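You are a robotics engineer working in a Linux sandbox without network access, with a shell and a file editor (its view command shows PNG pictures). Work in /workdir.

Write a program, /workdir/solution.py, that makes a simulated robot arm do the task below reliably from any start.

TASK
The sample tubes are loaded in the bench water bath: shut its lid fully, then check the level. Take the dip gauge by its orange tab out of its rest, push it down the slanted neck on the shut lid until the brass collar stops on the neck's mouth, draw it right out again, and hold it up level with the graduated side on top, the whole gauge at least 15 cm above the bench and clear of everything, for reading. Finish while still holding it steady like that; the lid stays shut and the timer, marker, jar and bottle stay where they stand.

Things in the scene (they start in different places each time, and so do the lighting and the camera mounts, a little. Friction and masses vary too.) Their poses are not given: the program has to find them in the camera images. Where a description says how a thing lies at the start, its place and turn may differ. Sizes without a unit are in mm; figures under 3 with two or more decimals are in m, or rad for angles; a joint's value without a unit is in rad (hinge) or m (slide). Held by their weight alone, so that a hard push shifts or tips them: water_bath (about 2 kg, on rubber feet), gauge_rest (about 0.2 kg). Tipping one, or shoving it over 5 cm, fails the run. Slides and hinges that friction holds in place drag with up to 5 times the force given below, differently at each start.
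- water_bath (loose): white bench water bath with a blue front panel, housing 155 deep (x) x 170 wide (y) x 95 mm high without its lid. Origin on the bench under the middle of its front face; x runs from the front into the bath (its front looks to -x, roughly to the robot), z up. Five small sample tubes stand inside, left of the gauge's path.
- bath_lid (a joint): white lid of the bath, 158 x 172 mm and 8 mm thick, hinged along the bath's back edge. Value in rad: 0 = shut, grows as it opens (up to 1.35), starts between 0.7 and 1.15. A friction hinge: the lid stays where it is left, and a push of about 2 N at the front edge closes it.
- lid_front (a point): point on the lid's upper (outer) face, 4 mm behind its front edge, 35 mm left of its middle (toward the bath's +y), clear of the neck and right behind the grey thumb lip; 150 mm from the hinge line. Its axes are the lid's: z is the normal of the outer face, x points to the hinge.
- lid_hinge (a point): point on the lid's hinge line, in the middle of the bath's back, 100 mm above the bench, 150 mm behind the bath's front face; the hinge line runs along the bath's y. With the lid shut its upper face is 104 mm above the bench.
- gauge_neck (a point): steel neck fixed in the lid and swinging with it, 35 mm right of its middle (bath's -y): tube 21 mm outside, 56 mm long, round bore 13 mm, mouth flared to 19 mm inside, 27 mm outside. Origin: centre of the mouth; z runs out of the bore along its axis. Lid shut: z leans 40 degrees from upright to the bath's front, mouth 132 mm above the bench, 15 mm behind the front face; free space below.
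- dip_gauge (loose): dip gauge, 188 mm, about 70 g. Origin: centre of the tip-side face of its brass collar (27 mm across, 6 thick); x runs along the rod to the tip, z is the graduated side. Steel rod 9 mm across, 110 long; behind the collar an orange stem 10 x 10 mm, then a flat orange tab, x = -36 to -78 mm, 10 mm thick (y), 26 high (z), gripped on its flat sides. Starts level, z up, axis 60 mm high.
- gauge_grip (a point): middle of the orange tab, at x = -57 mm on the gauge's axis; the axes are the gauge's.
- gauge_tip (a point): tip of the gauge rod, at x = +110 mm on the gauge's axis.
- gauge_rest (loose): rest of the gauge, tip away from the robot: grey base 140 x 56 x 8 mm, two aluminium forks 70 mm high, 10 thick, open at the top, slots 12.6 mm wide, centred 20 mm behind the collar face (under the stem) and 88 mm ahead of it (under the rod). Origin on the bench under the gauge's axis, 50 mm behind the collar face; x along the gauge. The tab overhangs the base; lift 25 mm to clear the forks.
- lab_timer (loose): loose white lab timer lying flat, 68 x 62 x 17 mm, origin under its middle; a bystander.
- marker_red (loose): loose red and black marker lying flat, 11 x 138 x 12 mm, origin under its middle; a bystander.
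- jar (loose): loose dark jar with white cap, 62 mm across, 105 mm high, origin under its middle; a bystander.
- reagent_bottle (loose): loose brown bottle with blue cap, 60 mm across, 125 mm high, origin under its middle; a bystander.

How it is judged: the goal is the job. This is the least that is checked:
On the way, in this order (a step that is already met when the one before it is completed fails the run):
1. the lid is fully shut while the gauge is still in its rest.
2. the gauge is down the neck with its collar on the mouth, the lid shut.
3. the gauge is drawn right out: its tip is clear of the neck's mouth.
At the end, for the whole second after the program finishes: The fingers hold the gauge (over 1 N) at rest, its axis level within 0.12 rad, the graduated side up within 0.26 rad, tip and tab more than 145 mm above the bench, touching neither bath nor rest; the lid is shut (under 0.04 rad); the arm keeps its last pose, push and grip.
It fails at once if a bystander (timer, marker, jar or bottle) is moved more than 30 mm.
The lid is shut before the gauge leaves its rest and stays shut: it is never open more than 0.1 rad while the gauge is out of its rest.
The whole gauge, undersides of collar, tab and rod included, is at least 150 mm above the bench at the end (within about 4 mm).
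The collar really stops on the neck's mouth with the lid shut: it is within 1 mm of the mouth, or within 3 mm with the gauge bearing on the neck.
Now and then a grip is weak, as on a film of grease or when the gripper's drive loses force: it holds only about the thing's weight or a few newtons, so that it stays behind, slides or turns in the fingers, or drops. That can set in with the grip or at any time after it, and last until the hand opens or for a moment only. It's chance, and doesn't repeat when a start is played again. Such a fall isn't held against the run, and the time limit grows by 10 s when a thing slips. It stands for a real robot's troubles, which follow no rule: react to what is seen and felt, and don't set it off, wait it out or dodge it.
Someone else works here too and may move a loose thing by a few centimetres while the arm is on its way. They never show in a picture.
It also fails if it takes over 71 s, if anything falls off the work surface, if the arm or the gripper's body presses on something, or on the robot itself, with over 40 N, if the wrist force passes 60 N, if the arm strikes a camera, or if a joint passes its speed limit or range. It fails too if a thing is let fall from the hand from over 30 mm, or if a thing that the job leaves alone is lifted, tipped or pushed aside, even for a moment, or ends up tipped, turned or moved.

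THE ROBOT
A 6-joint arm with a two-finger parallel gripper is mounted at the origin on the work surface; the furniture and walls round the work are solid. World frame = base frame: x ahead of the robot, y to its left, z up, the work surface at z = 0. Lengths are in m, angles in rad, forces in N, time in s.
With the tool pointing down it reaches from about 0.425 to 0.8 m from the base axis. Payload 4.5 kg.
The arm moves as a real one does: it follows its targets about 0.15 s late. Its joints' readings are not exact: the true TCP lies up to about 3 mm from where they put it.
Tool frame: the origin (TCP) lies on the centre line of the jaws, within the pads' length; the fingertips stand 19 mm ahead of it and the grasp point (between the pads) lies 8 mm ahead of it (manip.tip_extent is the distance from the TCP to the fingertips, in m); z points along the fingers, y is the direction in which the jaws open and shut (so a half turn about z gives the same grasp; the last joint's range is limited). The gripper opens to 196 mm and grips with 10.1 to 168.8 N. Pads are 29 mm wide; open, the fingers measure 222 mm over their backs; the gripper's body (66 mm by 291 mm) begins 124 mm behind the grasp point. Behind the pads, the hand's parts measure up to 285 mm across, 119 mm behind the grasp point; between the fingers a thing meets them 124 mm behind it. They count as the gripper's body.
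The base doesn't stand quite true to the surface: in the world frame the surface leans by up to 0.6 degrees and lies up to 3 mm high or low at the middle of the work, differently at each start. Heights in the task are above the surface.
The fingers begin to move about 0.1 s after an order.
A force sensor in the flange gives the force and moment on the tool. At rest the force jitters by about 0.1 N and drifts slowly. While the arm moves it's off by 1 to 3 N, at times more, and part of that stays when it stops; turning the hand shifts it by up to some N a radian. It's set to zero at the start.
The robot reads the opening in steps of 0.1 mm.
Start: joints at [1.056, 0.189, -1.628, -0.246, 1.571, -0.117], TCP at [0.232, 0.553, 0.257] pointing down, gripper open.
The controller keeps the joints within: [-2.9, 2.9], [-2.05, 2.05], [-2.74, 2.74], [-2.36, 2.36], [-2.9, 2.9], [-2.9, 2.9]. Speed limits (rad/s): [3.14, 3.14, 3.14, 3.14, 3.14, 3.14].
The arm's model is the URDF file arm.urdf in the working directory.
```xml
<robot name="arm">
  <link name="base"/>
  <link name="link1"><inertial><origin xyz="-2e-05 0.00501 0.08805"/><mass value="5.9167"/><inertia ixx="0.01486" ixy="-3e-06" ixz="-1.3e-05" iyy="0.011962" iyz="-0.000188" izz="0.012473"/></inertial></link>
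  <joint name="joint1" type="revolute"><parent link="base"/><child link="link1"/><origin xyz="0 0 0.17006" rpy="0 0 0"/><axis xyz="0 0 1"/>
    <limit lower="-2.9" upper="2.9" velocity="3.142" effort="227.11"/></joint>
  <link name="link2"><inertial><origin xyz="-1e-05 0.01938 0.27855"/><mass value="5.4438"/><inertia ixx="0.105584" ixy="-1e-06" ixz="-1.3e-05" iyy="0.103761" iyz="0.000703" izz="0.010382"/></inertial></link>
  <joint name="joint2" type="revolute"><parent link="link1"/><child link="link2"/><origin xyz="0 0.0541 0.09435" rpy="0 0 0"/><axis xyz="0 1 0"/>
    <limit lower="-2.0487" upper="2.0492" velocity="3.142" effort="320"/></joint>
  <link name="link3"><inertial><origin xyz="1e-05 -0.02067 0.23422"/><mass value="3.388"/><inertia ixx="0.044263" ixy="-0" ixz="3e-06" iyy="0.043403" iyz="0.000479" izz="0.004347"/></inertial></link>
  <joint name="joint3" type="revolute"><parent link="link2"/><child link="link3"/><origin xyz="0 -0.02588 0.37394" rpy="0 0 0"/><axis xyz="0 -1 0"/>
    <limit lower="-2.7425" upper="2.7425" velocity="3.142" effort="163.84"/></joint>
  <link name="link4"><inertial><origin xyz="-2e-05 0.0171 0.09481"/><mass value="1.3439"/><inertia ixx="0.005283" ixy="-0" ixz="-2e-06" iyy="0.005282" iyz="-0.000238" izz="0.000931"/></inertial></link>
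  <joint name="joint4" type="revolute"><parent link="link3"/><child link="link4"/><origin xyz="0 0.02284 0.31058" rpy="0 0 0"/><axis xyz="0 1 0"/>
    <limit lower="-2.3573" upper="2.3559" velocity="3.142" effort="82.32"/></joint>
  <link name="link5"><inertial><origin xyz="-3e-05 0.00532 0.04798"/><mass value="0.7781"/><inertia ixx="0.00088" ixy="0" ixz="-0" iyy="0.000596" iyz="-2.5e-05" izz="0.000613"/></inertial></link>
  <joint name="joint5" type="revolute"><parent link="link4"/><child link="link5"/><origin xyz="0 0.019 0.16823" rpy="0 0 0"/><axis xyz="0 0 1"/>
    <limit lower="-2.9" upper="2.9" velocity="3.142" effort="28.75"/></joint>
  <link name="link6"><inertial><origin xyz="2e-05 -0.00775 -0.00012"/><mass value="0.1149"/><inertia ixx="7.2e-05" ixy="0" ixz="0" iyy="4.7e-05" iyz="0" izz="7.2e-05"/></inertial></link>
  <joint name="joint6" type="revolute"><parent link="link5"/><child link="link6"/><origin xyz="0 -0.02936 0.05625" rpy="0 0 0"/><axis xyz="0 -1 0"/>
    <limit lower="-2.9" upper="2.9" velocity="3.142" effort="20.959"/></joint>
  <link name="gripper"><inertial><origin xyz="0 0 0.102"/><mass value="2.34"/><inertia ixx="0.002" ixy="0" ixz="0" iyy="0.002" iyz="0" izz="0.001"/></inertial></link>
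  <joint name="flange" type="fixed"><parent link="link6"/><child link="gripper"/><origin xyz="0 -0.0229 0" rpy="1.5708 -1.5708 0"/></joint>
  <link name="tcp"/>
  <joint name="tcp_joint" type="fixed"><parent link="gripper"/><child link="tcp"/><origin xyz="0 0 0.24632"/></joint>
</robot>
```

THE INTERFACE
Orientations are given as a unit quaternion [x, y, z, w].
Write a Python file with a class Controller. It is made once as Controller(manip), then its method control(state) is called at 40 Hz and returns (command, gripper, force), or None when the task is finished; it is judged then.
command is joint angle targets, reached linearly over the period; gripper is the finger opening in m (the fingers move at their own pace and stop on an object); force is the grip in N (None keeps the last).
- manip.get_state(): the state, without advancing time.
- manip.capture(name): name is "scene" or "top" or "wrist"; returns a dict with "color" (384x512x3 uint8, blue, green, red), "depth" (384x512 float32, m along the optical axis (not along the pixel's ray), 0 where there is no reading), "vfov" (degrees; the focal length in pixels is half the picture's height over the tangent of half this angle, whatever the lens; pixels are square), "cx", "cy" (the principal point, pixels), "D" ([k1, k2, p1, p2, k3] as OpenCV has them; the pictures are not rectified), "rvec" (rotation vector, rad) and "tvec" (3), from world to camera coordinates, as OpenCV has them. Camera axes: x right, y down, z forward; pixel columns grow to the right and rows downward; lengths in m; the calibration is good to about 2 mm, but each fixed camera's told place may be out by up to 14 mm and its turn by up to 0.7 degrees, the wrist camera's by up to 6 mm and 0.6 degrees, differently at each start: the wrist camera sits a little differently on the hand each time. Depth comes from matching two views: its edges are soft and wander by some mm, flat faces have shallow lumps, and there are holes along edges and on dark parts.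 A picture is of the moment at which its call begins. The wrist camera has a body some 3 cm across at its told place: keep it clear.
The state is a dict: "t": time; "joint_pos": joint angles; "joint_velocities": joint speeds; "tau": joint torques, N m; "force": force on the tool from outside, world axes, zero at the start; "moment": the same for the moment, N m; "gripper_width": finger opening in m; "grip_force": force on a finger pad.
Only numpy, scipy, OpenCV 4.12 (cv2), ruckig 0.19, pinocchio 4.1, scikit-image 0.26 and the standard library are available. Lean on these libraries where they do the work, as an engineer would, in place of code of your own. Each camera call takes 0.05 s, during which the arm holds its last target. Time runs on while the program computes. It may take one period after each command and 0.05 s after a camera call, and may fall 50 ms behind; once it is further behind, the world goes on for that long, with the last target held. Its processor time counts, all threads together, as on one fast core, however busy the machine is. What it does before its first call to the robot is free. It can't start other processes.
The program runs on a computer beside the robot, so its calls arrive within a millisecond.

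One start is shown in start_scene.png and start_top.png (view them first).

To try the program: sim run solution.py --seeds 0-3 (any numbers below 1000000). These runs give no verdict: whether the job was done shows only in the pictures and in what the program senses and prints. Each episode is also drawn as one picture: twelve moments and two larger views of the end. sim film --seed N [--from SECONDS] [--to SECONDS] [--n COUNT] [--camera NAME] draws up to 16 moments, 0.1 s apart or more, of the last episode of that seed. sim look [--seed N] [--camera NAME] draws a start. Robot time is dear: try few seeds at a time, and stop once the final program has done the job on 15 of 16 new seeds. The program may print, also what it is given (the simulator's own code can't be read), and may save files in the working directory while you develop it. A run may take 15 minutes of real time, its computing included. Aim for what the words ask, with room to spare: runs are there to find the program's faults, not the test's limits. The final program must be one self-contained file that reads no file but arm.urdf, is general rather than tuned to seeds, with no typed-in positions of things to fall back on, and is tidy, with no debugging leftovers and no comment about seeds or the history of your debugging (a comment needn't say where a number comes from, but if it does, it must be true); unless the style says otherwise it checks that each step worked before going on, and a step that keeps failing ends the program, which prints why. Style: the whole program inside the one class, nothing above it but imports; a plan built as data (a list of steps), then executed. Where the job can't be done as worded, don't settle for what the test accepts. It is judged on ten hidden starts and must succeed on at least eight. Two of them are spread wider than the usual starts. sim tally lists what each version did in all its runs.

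View /workdir/start_scene.png

View /workdir/start_top.png

```bash
cd /workdir; ls -la; cat arm.urdf | head -50; sim --help; nproc; python3 -c "import matplotlib; print(matplotlib.__version__)"
```

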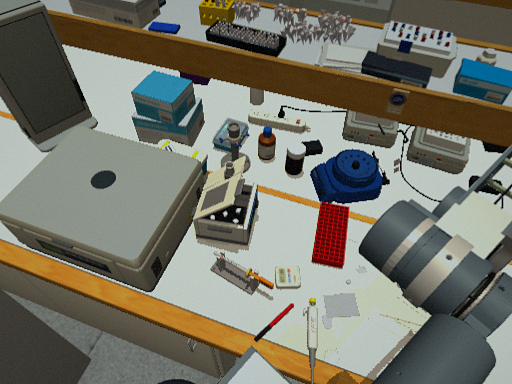

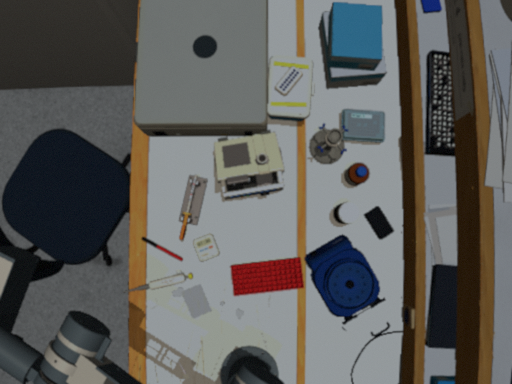

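```text
total 636
drwxr-xr-x  3 agent agent   4096 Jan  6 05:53 .
drwxr-xr-x 23 root  root    4096 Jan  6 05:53 ..
-rw-r--r--  1 agent agent   3059 Jan  1  1970 arm.urdf
drwxr-xr-x  2 agent agent   4096 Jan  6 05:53 pics
-rw-r--r--  1 agent agent 359902 Jan  1  1970 start_scene.png
-rw-r--r--  1 agent agent 272872 Jan  1  1970 start_top.png
<robot name="arm">
  <link name="base"/>
  <link name="link1"><inertial><origin xyz="-2e-05 0.00501 0.08805"/><mass value="5.9167"/><inertia ixx="0.01486" ixy="-3e-06" ixz="-1.3e-05" iyy="0.011962" iyz="-0.000188" izz="0.012473"/></inertial></link>
  <joint name="joint1" type="revolute"><parent link="base"/><child link="link1"/><origin xyz="0 0 0.17006" rpy="0 0 0"/><axis xyz="0 0 1"/>
    <limit lower="-2.9" upper="2.9" velocity="3.142" effort="227.11"/></joint>
  <link name="link2"><inertial><origin xyz="-1e-05 0.01938 0.27855"/><mass value="5.4438"/><inertia ixx="0.105584" ixy="-1e-06" ixz="-1.3e-05" iyy="0.103761" iyz="0.000703" izz="0.010382"/></inertial></link>
  <joint name="joint2" type="revolute"><parent link="link1"/><child link="link2"/><origin xyz="0 0.0541 0.09435" rpy="0 0 0"/><axis xyz="0 1 0"/>
    <limit lower="-2.0487" upper="2.0492" velocity="3.142" effort="320"/></joint>
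  <link name="link3"><inertial><origin xyz="1e-05 -0.02067 0.23422"/><mass value="3.388"/><inertia ixx="0.044263" ixy="-0" ixz="3e-06" iyy="0.043403" iyz="0.000479" izz="0.004347"/></inertial></link>
  <joint name="joint3" type="revolute"><parent link="link2"/><child link="link3"/><origin xyz="0 -0.02588 0.37394" rpy="0 0 0"/><axis xyz="0 -1 0"/>
    <limit lower="-2.7425" upper="2.7425" velocity="3.142" effort="163.84"/></joint>
  <link name="link4"><inertial><origin xyz="-2e-05 0.0171 0.09481"/><mass value="1.3439"/><inertia ixx="0.005283" ixy="-0" ixz="-2e-06" iyy="0.005282" iyz="-0.000238" izz="0.000931"/></inertial></link>
  <joint name="joint4" type="revolute"><parent link="link3"/><child link="link4"/><origin xyz="0 0.02284 0.31058" rpy="0 0 0"/><axis xyz="0 1 0"/>
    <limit lower="-2.3573" upper="2.3559" velocity="3.142" effort="82.32"/></joint>
  <link name="link5"><inertial><origin xyz="-3e-05 0.00532 0.04798"/><mass value="0.7781"/><inertia ixx="0.00088" ixy="0" ixz="-0" iyy="0.000596" iyz="-2.5e-05" izz="0.000613"/></inertial></link>
  <joint name="joint5" type="revolute"><parent link="link4"/><child link="link5"/><origin xyz="0 0.019 0.16823" rpy="0 0 0"/><axis xyz="0 0 1"/>
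    <limit lower="-2.9" upper="2.9" velocity="3.142" effort="28.75"/></joint>
  <link name="link6"><inertial><origin xyz="2e-05 -0.00775 -0.00012"/><mass value="0.1149"/><inertia ixx="7.2e-05" ixy="0" ixz="0" iyy="4.7e-05" iyz="0" izz="7.2e-05"/></inertial></link>
  <joint name="joint6" type="revolute"><parent link="link5"/><child link="link6"/><origin xyz="0 -0.02936 0.05625" rpy="0 0 0"/><axis xyz="0 -1 0"/>
    <limit lower="-2.9" upper="2.9" velocity="3.142" effort="20.959"/></joint>
  <link name="gripper"><inertial><origin xyz="0 0 0.102"/><mass value="2.34"/><inertia ixx="0.002" ixy="0" ixz="0" iyy="0.002" iyz="0" izz="0.001"/></inertial></link>
  <joint name="flange" type="fixed"><parent link="link6"/><child link="gripper"/><origin xyz="0 -0.0229 0" rpy="1.5708 -1.5708 0"/></joint>
  <link name="tcp"/>
  <joint name="tcp_joint" type="fixed"><parent link="gripper"/><child link="tcp"/><origin xyz="0 0 0.24632"/></joint>
</robot>usage: sim [-h] {run,look,film,tally} ...

positional arguments:
  {run,look,film,tally}

options:
  -h, --help            show this help message and exit
4
Traceback (most recent call last):
  File "<string>", line 1, in <module>
    import matplotlib; print(matplotlib.__version__)
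    ^^^^^^^^^^^^^^^^^
ModuleNotFoundError: No module named 'matplotlib'
```

```bash
cd /workdir; for c in run look film tally; do sim $c --help; done; ls pics; python3 -c "import numpy, scipy, cv2, pinocchio, ruckig, skimage; print(numpy.__version__, scipy.__version__)"; sim tally
```

```text
usage: sim run [-h] [--seeds SEEDS] [--film] program

positional arguments:
  program

options:
  -h, --help     show this help message and exit
  --seeds SEEDS
  --film
usage: sim look [-h] [--seed SEED] [--camera CAMERA]

options:
  -h, --help       show this help message and exit
  --seed SEED
  --camera CAMERA
usage: sim film [-h] [--seed SEED] [--from START] [--to STOP] [--n N]
                [--camera CAMERA]

options:
  -h, --help       show this help message and exit
  --seed SEED
  --from START
  --to STOP
  --n N
  --camera CAMERA
usage: sim tally [-h] [program]

positional arguments:
  program

options:
  -h, --help  show this help message and exit
2.3.5 1.16.1
no runs yet
```

```bash
cd /workdir; for s in 1 2 3 4 5 6; do sim look --seed $s --camera top; done; sim look --seed 1 --camera wrist;  sim look --seed 1; ls pics
```

```text
picture: /workdir/pics/look_1.png
picture: /workdir/pics/look_2.png
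picture: /workdir/pics/look_3.png
picture: /workdir/pics/look_4.png
picture: /workdir/pics/look_5.png
picture: /workdir/pics/look_6.png
picture: /workdir/pics/look_7.png
picture: /workdir/pics/look_8.png
look_1.png
look_2.png
look_3.png
look_4.png
look_5.png
look_6.png
look_7.png
look_8.png
```

```bash
cd /workdir; python3 -c "
import cv2,numpy as np
im=[cv2.imread(f'pics/look_{i}.png') for i in range(1,9)]
print([i.shape for i in im])
im=[cv2.resize(i,(640,480)) for i in im]
cv2.imwrite('m.png',np.vstack([np.hstack(im[0:3]),np.hstack(im[3:6]),np.hstack([im[6],im[7],im[7]*0])]))"
```

View /workdir/m.png

```text
[(384, 512, 3), (384, 512, 3), (384, 512, 3), (384, 512, 3), (384, 512, 3), (384, 512, 3), (384, 512, 3), (384, 512, 3)]
```

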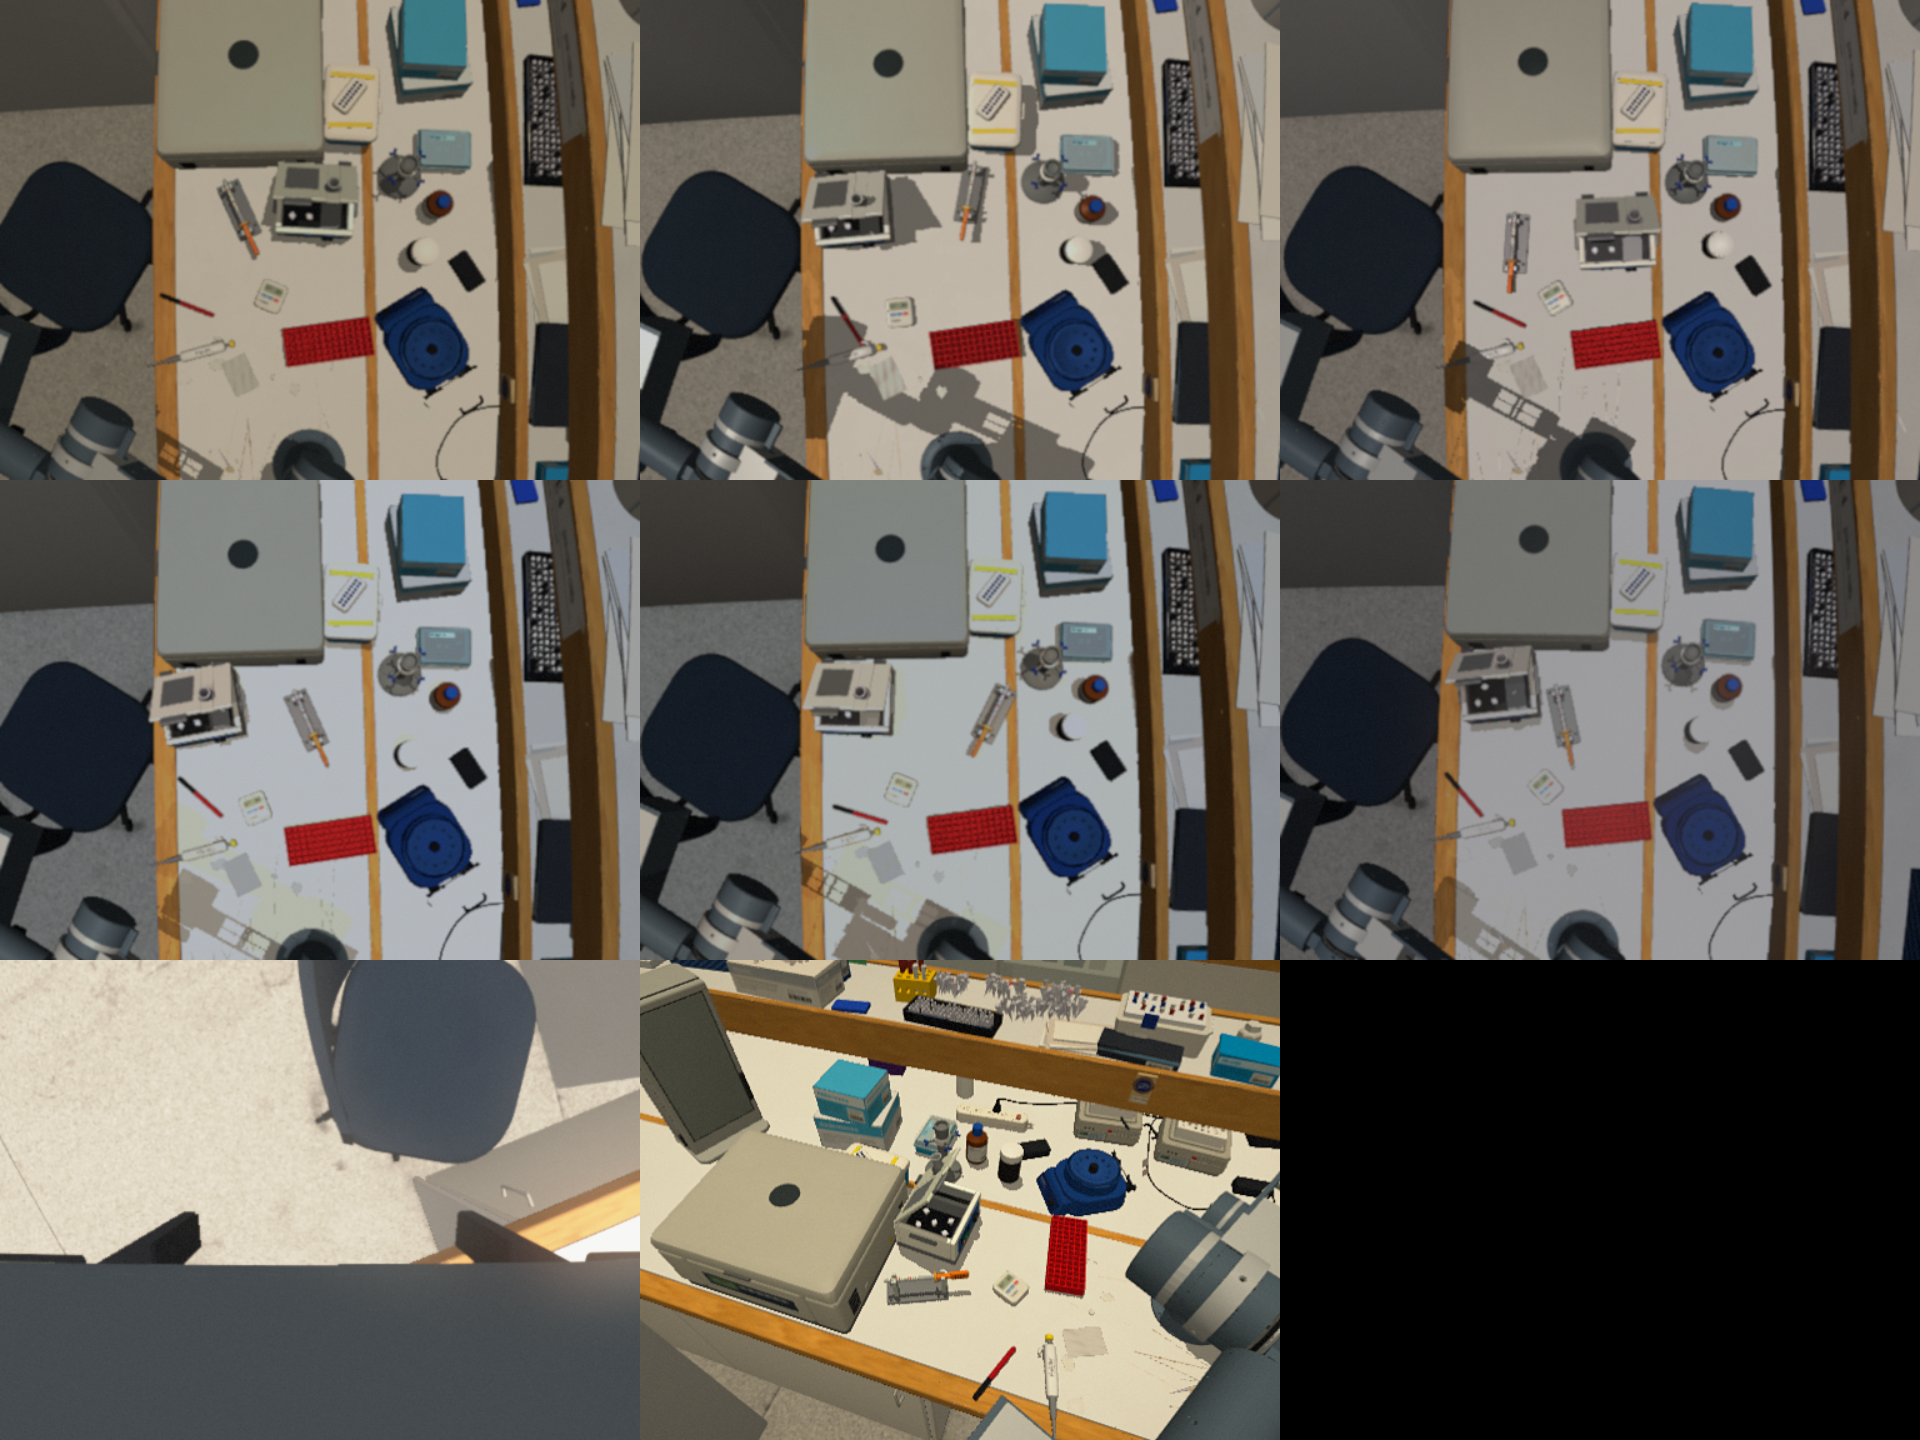

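```bash
cd /workdir; mkdir -p dev data; cat > dev/probe0.py <<'E'
import numpy as np, pickle, time
class Controller:
    def __init__(s,m):
        s.m=m
    def control(s,st):
        d={n:s.m.capture(n) for n in('scene','top','wrist')}
        d['st']=st
        print(st, s.m.tip_extent, [a for a in dir(s.m) if not a.startswith('_')])
        pickle.dump(d,open('data/p0.pkl','wb'))
        return None
E
sim run dev/probe0.py --seeds 1
cat > dev/kin.py <<'E'
import numpy as np, pinocchio as pin, cv2
M=pin.buildModelFromUrdf('/workdir/arm.urdf');D=M.createData();F=M.getFrameId('tcp')
def fk(q):
    pin.framesForwardKinematics(M,D,np.array(q,float));return D.oMf[F].homogeneous.copy()
def ik(T,q):
    q=np.array(q,float)
    for i in range(100):
        C=fk(q);e=np.r_[T[:3,3]-C[:3,3],pin.log3(T[:3,:3]@C[:3,:3].T)]
        if np.linalg.norm(e)<1e-6:return q
        J=pin.computeFrameJacobian(M,D,q,F,pin.LOCAL_WORLD_ALIGNED)
        d=J.T@np.linalg.solve(J@J.T+1e-5*np.eye(6),e);q+=d*min(1,.3/abs(d).max())
    return None
def camT(c):
    T=np.eye(4);T[:3,:3]=cv2.Rodrigues(np.array(c['rvec'],float))[0];T[:3,3]=np.ravel(c['tvec']);return np.linalg.inv(T)
def K(c):
    f=192/np.tan(np.radians(c['vfov'])/2);return np.array([[f,0,c['cx']],[0,f,c['cy']],[0,0,1]])
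def cloud(c):
    v,u=np.mgrid[:384,:512];r=cv2.undistortPoints(np.stack([u,v],-1).reshape(-1,1,2).astype(np.float32),K(c),np.array(c['D'],float)).reshape(384,512,2)
    P=np.dstack([r,np.ones((384,512))])*c['depth'][...,None];T=camT(c);P=P@T[:3,:3].T+T[:3,3];P[c['depth']==0]=np.nan;return P
E
cat > dev/a.py <<'E'
from kin import *;import pickle
np.set_printoptions(precision=4,suppress=True)
d=pickle.load(open('/workdir/data/p0.pkl','rb'))
for n in('scene','top','wrist'):
    c=d[n];print(n,{k:v for k,v in c.items() if k not in('color','depth')});print(camT(c))
T=fk(d['st']['joint_pos']);print(T);print(np.linalg.inv(T)@camT(d['wrist']))
o=[]
for n in('top','scene'):
    P=cloud(d[n]);h=cv2.applyColorMap(np.uint8(np.clip(np.nan_to_num(P[...,2],nan=-1)+.02,0,.255)*1000),cv2.COLORMAP_TURBO)
    o.append(np.hstack([d[n]['color'],h]))
cv2.imwrite('/workdir/m.png',cv2.resize(np.vstack(o),None,fx=1.8,fy=1.8))
P=cloud(d['top'])
for u,v in[(203,203),(185,150),(250,188),(200,130),(255,128),(320,140),(340,200),(350,163),(260,272),(340,280),(130,200),(400,200),(215,237)]:print(u,v,P[v,u])
E
python3 dev/a.py
```

View /workdir/m.png

```text
seed 1: ran (1.45 s)
  peaks (forces smoothed over 0.04 s; joint_speed as a share of its limit): {'wrist_N': 0.03, 'joint_speed': 0.0}
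  printed:
    {'t': 0.0, 'joint_pos': array([ 1.05600928,  0.18929573, -1.62876584, -0.24564599,  1.5708143 ,
           -0.11698295]), 'joint_velocities': array([-0.00016357,  0.0002247 , -0.00074574, -0.00011905,  0.00079415,
            0.00057167]), 'tau': array([-2.95012883e-01, -3.71437456e+01,  2.92528529e+01, -8.20996556e+00,
           -2.74413268e-02,  6.64645844e-03]), 'force': array([0., 0., 0.]), 'moment': array([0.00909522, 0.00606313, 0.00342718]), 'grip_force': 0.0, 'gripper_width': 0.196524} 0.019 ['PlanningError', 'capture', 'get_state', 'tip_extent']
1 run
scene {'vfov': 55.38731307609995, 'cx': 255.430361457685, 'cy': 194.88879130182923, 'D': array([-0.0043,  0.    ,  0.    ,  0.    ,  0.    ]), 'rvec': array([ 0.4625, -2.8329,  0.9941]), 'tvec': array([0.5271, 0.2332, 1.0231])}
[[-0.9484 -0.2493  0.1961  0.3574]
 [-0.3171  0.7401 -0.593   0.6013]
 [ 0.0027 -0.6245 -0.781   0.9433]
 [ 0.      0.      0.      1.    ]]
top {'vfov': 41.75922886784283, 'cx': 255.11018427990325, 'cy': 192.73589280910358, 'D': array([-0.1891,  0.    ,  0.    ,  0.    ,  0.    ]), 'rvec': array([ 2.1727, -2.2143,  0.063 ]), 'tvec': array([-0.006 ,  0.5108,  1.4318])}
[[-0.019  -0.9982  0.056   0.4296]
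 [-0.9998  0.0189 -0.0019 -0.013 ]
 [ 0.0008 -0.0561 -0.9984  1.4582]
 [ 0.      0.      0.      1.    ]]
wrist {'vfov': 71.52172409592619, 'cx': 254.07928963574838, 'cy': 188.72793858714905, 'D': array([-0.0537,  0.    ,  0.    ,  0.    ,  0.    ]), 'rvec': array([-2.8803,  0.5795,  0.0606]), 'tvec': array([0.0115, 0.5606, 0.6111])}
[[ 0.9222 -0.3785 -0.0797  0.2503]
 [-0.3868 -0.9025 -0.1895  0.6262]
 [-0.0002  0.2056 -0.9786  0.4828]
 [ 0.      0.      0.      1.    ]]
[[ 0.3874  0.9219 -0.0008  0.2322]
 [ 0.9219 -0.3874 -0.0014  0.5528]
 [-0.0016 -0.0002 -1.      0.2567]
 [ 0.      0.      0.      1.    ]]
[[ 0.0007 -0.979  -0.204   0.0743]
 [ 1.      0.0007  0.0001 -0.0118]
 [ 0.     -0.204   0.979  -0.2262]
 [ 0.      0.      0.      1.    ]]
203 203 [0.4841 0.1353 0.0089]
185 150 [0.637  0.1838 0.0259]
250 188 [ 0.5229 -0.0014  0.0395]
200 130 [0.6811 0.1323 0.0973]
255 128 [ 0.6836 -0.0186  0.0959]
320 140 [ 0.6468 -0.1955  0.1002]
340 200 [ 0.4818 -0.2458  0.0985]
350 163 [ 0.5815 -0.2749  0.1068]
260 272 [ 0.2825 -0.0254  0.0066]
340 280 [ 0.2622 -0.2445  0.0779]
130 200 [ 0.4973  0.3528 -0.0044]
400 200 [nan nan nan]
215 237 [0.3858 0.1016 0.0153]
```

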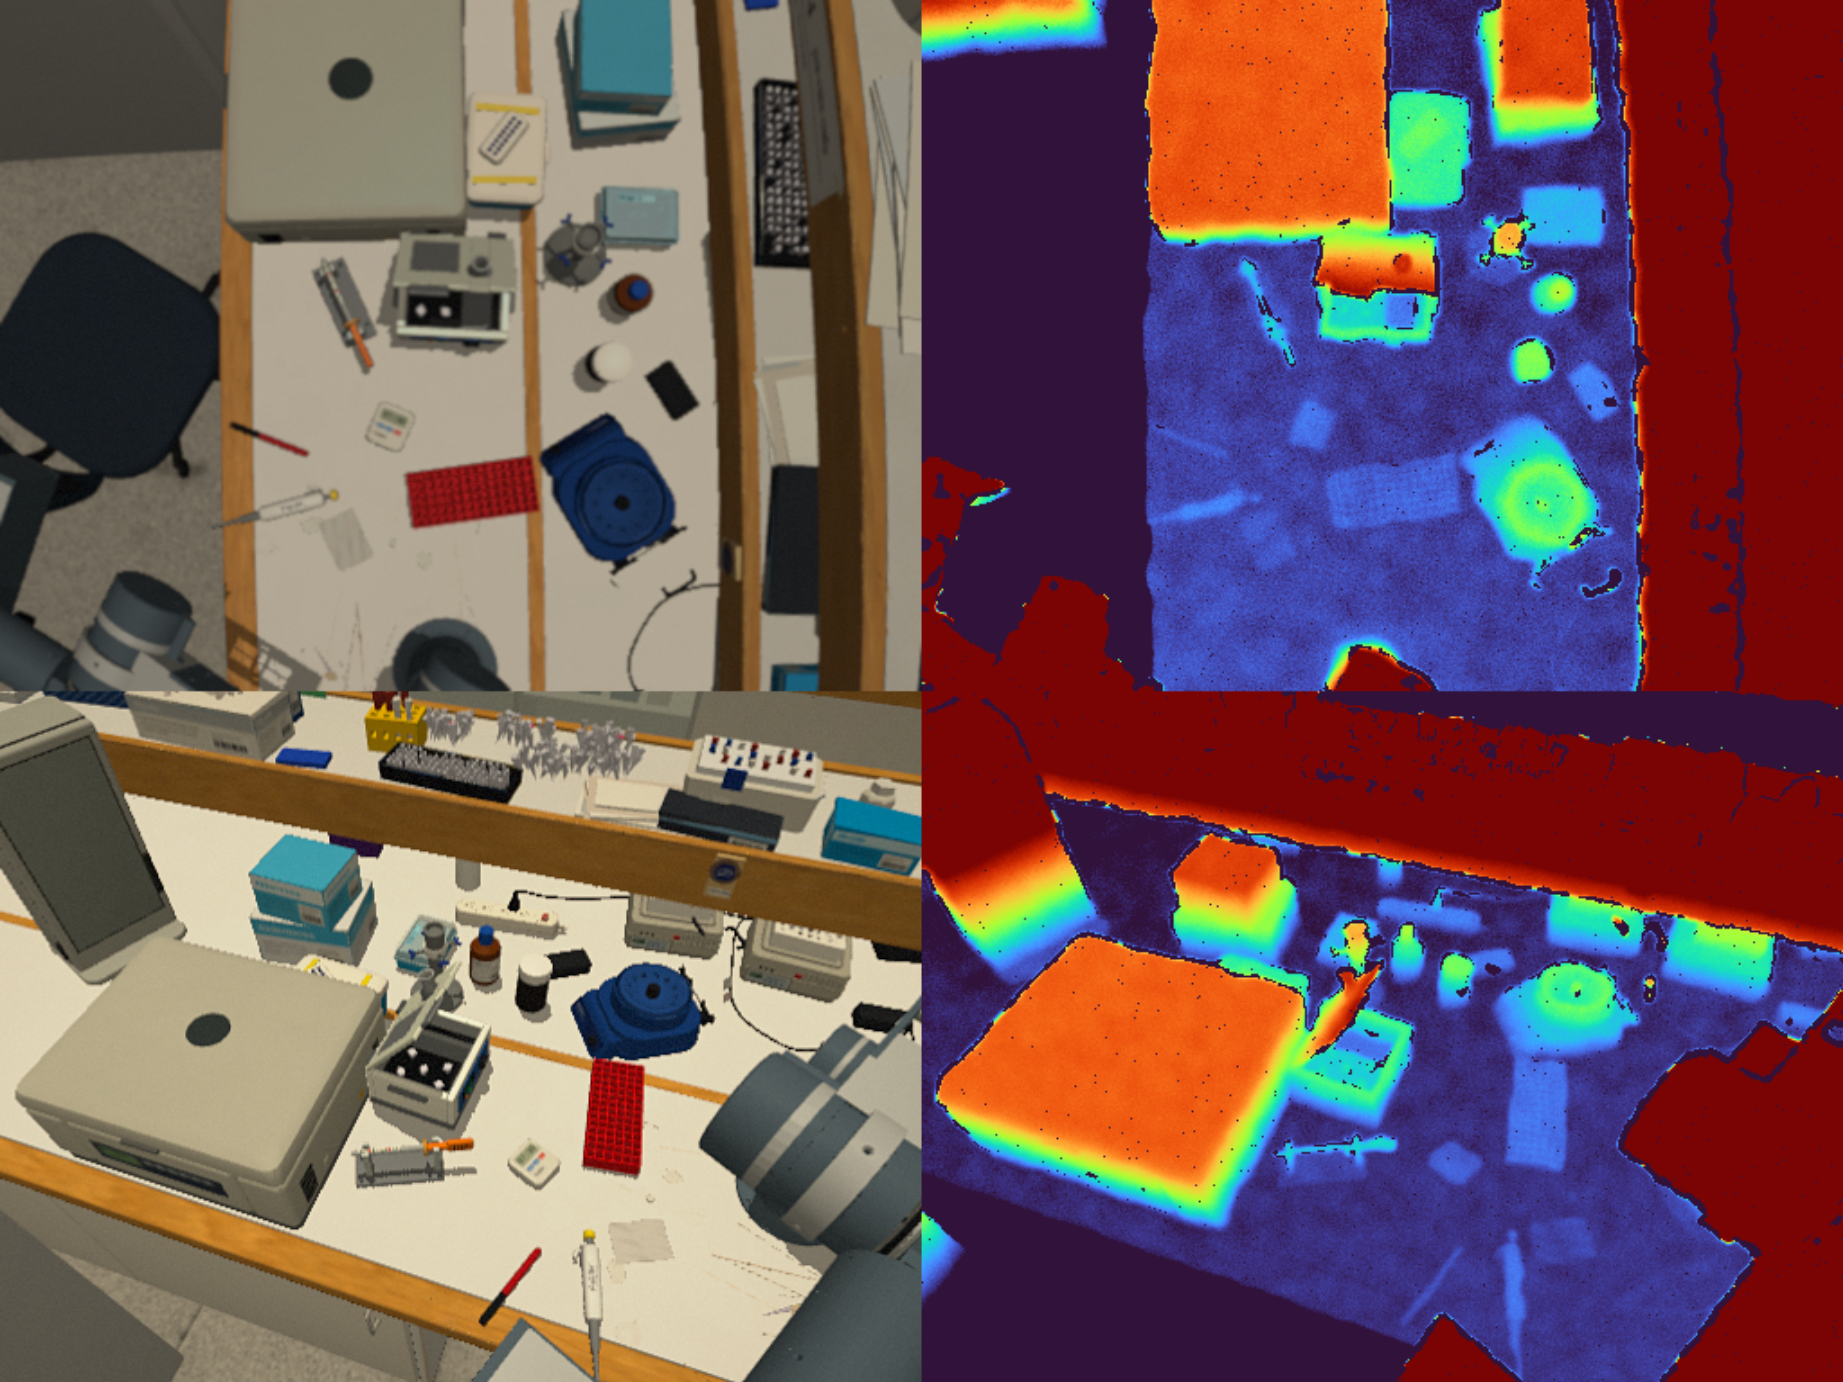

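```bash
cd /workdir; cat > dev/b.py <<'E'
from kin import *;import pickle
from scipy.spatial.transform import Rotation as Ro
np.set_printoptions(precision=2,suppress=True,linewidth=150)
def pose(p,yaw,tilt):
    T=np.eye(4);T[:3,:3]=Ro.from_euler('ZY',[yaw,-tilt]).as_matrix()@np.diag([1,-1,-1]);T[:3,3]=p;return T
q0=[0,.189,-1.628,-.246,1.571,0]
for th in(0,15,25,35,50):
  print('th',th)
  for nm,p,yaw,t in[('pick',(.43,0,.068),0,th),('pick',(.43,0,.068),.6,th),('pick',(.5,.15,.068),-.5,th),('pre',(.35,-.03,.27),0,th-50),('pre',(.35,-.03,.27),.3,th-50),('pre',(.37,.22,.27),-.3,th-50),('in',(.44,-.03,.18),0,th-50),('hold',(.42,0,.27),0,th),('bench',(.3,0,.025),0,th)]:
    q=ik(pose(p,yaw,np.radians(t)),q0);print(nm,p,yaw,q)
d=pickle.load(open('/workdir/data/p0.pkl','rb'))
P=cloud(d['top'])
for u,v in[(400,200),(410,200),(420,200),(430,200),(440,200),(470,200),(200,60),(355,40),(200,122),(318,133)]:print(u,v,P[v,u])
P=cloud(d['scene']).reshape(-1,3);P=P[np.isfinite(P[:,0])]
s=P[(P[:,2]>.25)&(P[:,1]<0)&(P[:,0]>.2)&(P[:,0]<.9)];print(np.percentile(s,[0,1,50,99,100],axis=0))
E
python3 dev/b.py
```

```text
th 0
pick (0.43, 0, 0.068) 0 [-0.16  0.12 -2.5  -1.05  1.57 -0.16]
pick (0.43, 0, 0.068) 0.6 [-0.16  0.12 -2.5  -1.05  1.57 -0.76]
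pick (0.5, 0.15, 0.068) -0.5 [ 0.16  0.31 -2.22 -0.96  1.57  0.66]
pre (0.35, -0.03, 0.27) 0 [-0.17  0.33 -1.2   0.91  1.44 -0.11]
pre (0.35, -0.03, 0.27) 0.3 [-0.06  0.28 -1.27  0.86  1.3  -0.24]
pre (0.37, 0.22, 0.27) -0.3 [ 0.14  0.39 -1.13  0.87  1.9   0.29]
in (0.44, -0.03, 0.18) 0 [-0.15  0.6  -1.07  0.77  1.46 -0.1 ]
hold (0.42, 0, 0.27) 0 [-0.17 -0.32 -2.05 -0.17  1.57 -0.17]
bench (0.3, 0, 0.025) 0 [-0.24  0.15 -2.96 -1.54  1.57 -0.24]
th 15
pick (0.43, 0, 0.068) 0 [-0.2   0.39 -2.8  -1.88  1.62 -0.19]
pick (0.43, 0, 0.068) 0.6 [-0.31  0.25 -2.74 -1.58  1.78 -0.89]
pick (0.5, 0.15, 0.068) -0.5 [ 0.26  0.4  -2.42 -1.44  1.39  0.74]
pre (0.35, -0.03, 0.27) 0 [-0.19  0.06 -1.5   0.62  1.46 -0.16]
pre (0.35, -0.03, 0.27) 0.3 [-0.1   0.03 -1.55  0.57  1.35 -0.33]
pre (0.37, 0.22, 0.27) -0.3 [ 0.18  0.15 -1.43  0.55  1.84  0.4 ]
in (0.44, -0.03, 0.18) 0 [-0.16  0.33 -1.46  0.39  1.48 -0.13]
hold (0.42, 0, 0.27) 0 [-0.21 -0.5  -2.37 -0.56  1.62 -0.2 ]
bench (0.3, 0, 0.025) 0 None
th 25
pick (0.43, 0, 0.068) 0 [-0.23  1.05 -2.94 -2.84  1.67 -0.21]
pick (0.43, 0, 0.068) 0.6 [-0.43  0.54 -2.88 -2.09  1.94 -0.98]
pick (0.5, 0.15, 0.068) -0.5 [ 0.34  0.56 -2.5  -1.8   1.25  0.79]
pre (0.35, -0.03, 0.27) 0 [-0.21 -0.11 -1.69  0.42  1.48 -0.19]
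pre (0.35, -0.03, 0.27) 0.3 [-0.13 -0.14 -1.73  0.38  1.39 -0.4 ]
pre (0.37, 0.22, 0.27) -0.3 [ 0.22  0.   -1.61  0.34  1.78  0.48]
in (0.44, -0.03, 0.18) 0 [-0.18  0.16 -1.7   0.14  1.5  -0.16]
hold (0.42, 0, 0.27) 0 [-0.24 -0.56 -2.58 -0.87  1.67 -0.22]
bench (0.3, 0, 0.025) 0 None
th 35
pick (0.43, 0, 0.068) 0 [-0.27  1.68 -2.92 -3.62  1.73 -0.23]
pick (0.43, 0, 0.068) 0.6 [-0.56  1.12 -2.99 -2.82  2.12 -1.08]
pick (0.5, 0.15, 0.068) -0.5 [ 0.42  0.78 -2.54 -2.15  1.1   0.82]
pre (0.35, -0.03, 0.27) 0 [-0.23 -0.28 -1.88  0.23  1.51 -0.23]
pre (0.35, -0.03, 0.27) 0.3 [-0.18 -0.3  -1.91  0.2   1.45 -0.47]
pre (0.37, 0.22, 0.27) -0.3 [ 0.27 -0.13 -1.79  0.13  1.71  0.56]
in (0.44, -0.03, 0.18) 0 [-0.19  0.02 -1.92 -0.11  1.52 -0.19]
hold (0.42, 0, 0.27) 0 [-0.29 -0.52 -2.79 -1.29  1.73 -0.24]
bench (0.3, 0, 0.025) 0 [-0.58  2.89 -2.78 -4.63  1.89 -0.49]
th 50
pick (0.43, 0, 0.068) 0 [-0.36  1.95 -2.65 -3.87  1.84 -0.23]
pick (0.43, 0, 0.068) 0.6 [-0.75  1.94 -3.01 -3.63  2.42 -1.24]
pick (0.5, 0.15, 0.068) -0.5 [ 0.54  1.14 -2.47 -2.59  0.85  0.83]
pre (0.35, -0.03, 0.27) 0 [-0.29 -0.53 -2.16 -0.06  1.57 -0.29]
pre (0.35, -0.03, 0.27) 0.3 [-0.29 -0.53 -2.16 -0.06  1.57 -0.59]
pre (0.37, 0.22, 0.27) -0.3 [ 0.37 -0.29 -2.03 -0.18  1.57  0.67]
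in (0.44, -0.03, 0.18) 0 [-0.23 -0.16 -2.25 -0.52  1.57 -0.23]
hold (0.42, 0, 0.27) 0 None
bench (0.3, 0, 0.025) 0 [-1.39  3.3  -2.49 -4.44  2.42 -1.29]
400 200 [nan nan nan]
410 200 [ 0.47 -0.38  0.3 ]
420 200 [ 0.47 -0.4   0.3 ]
430 200 [ 0.47 -0.42  0.31]
440 200 [ 0.47 -0.45  0.31]
470 200 [ 0.46 -0.38  0.64]
200 60 [0.85 0.12 0.19]
355 40 [ 0.9  -0.29  0.19]
200 122 [0.69 0.12 0.18]
318 133 [ 0.66 -0.19  0.12]
[[ 0.2  -0.84  0.25]
 [ 0.21 -0.73  0.25]
 [ 0.51 -0.47  0.31]
 [ 0.89 -0.38  0.38]
 [ 0.9  -0.37  0.39]]
```

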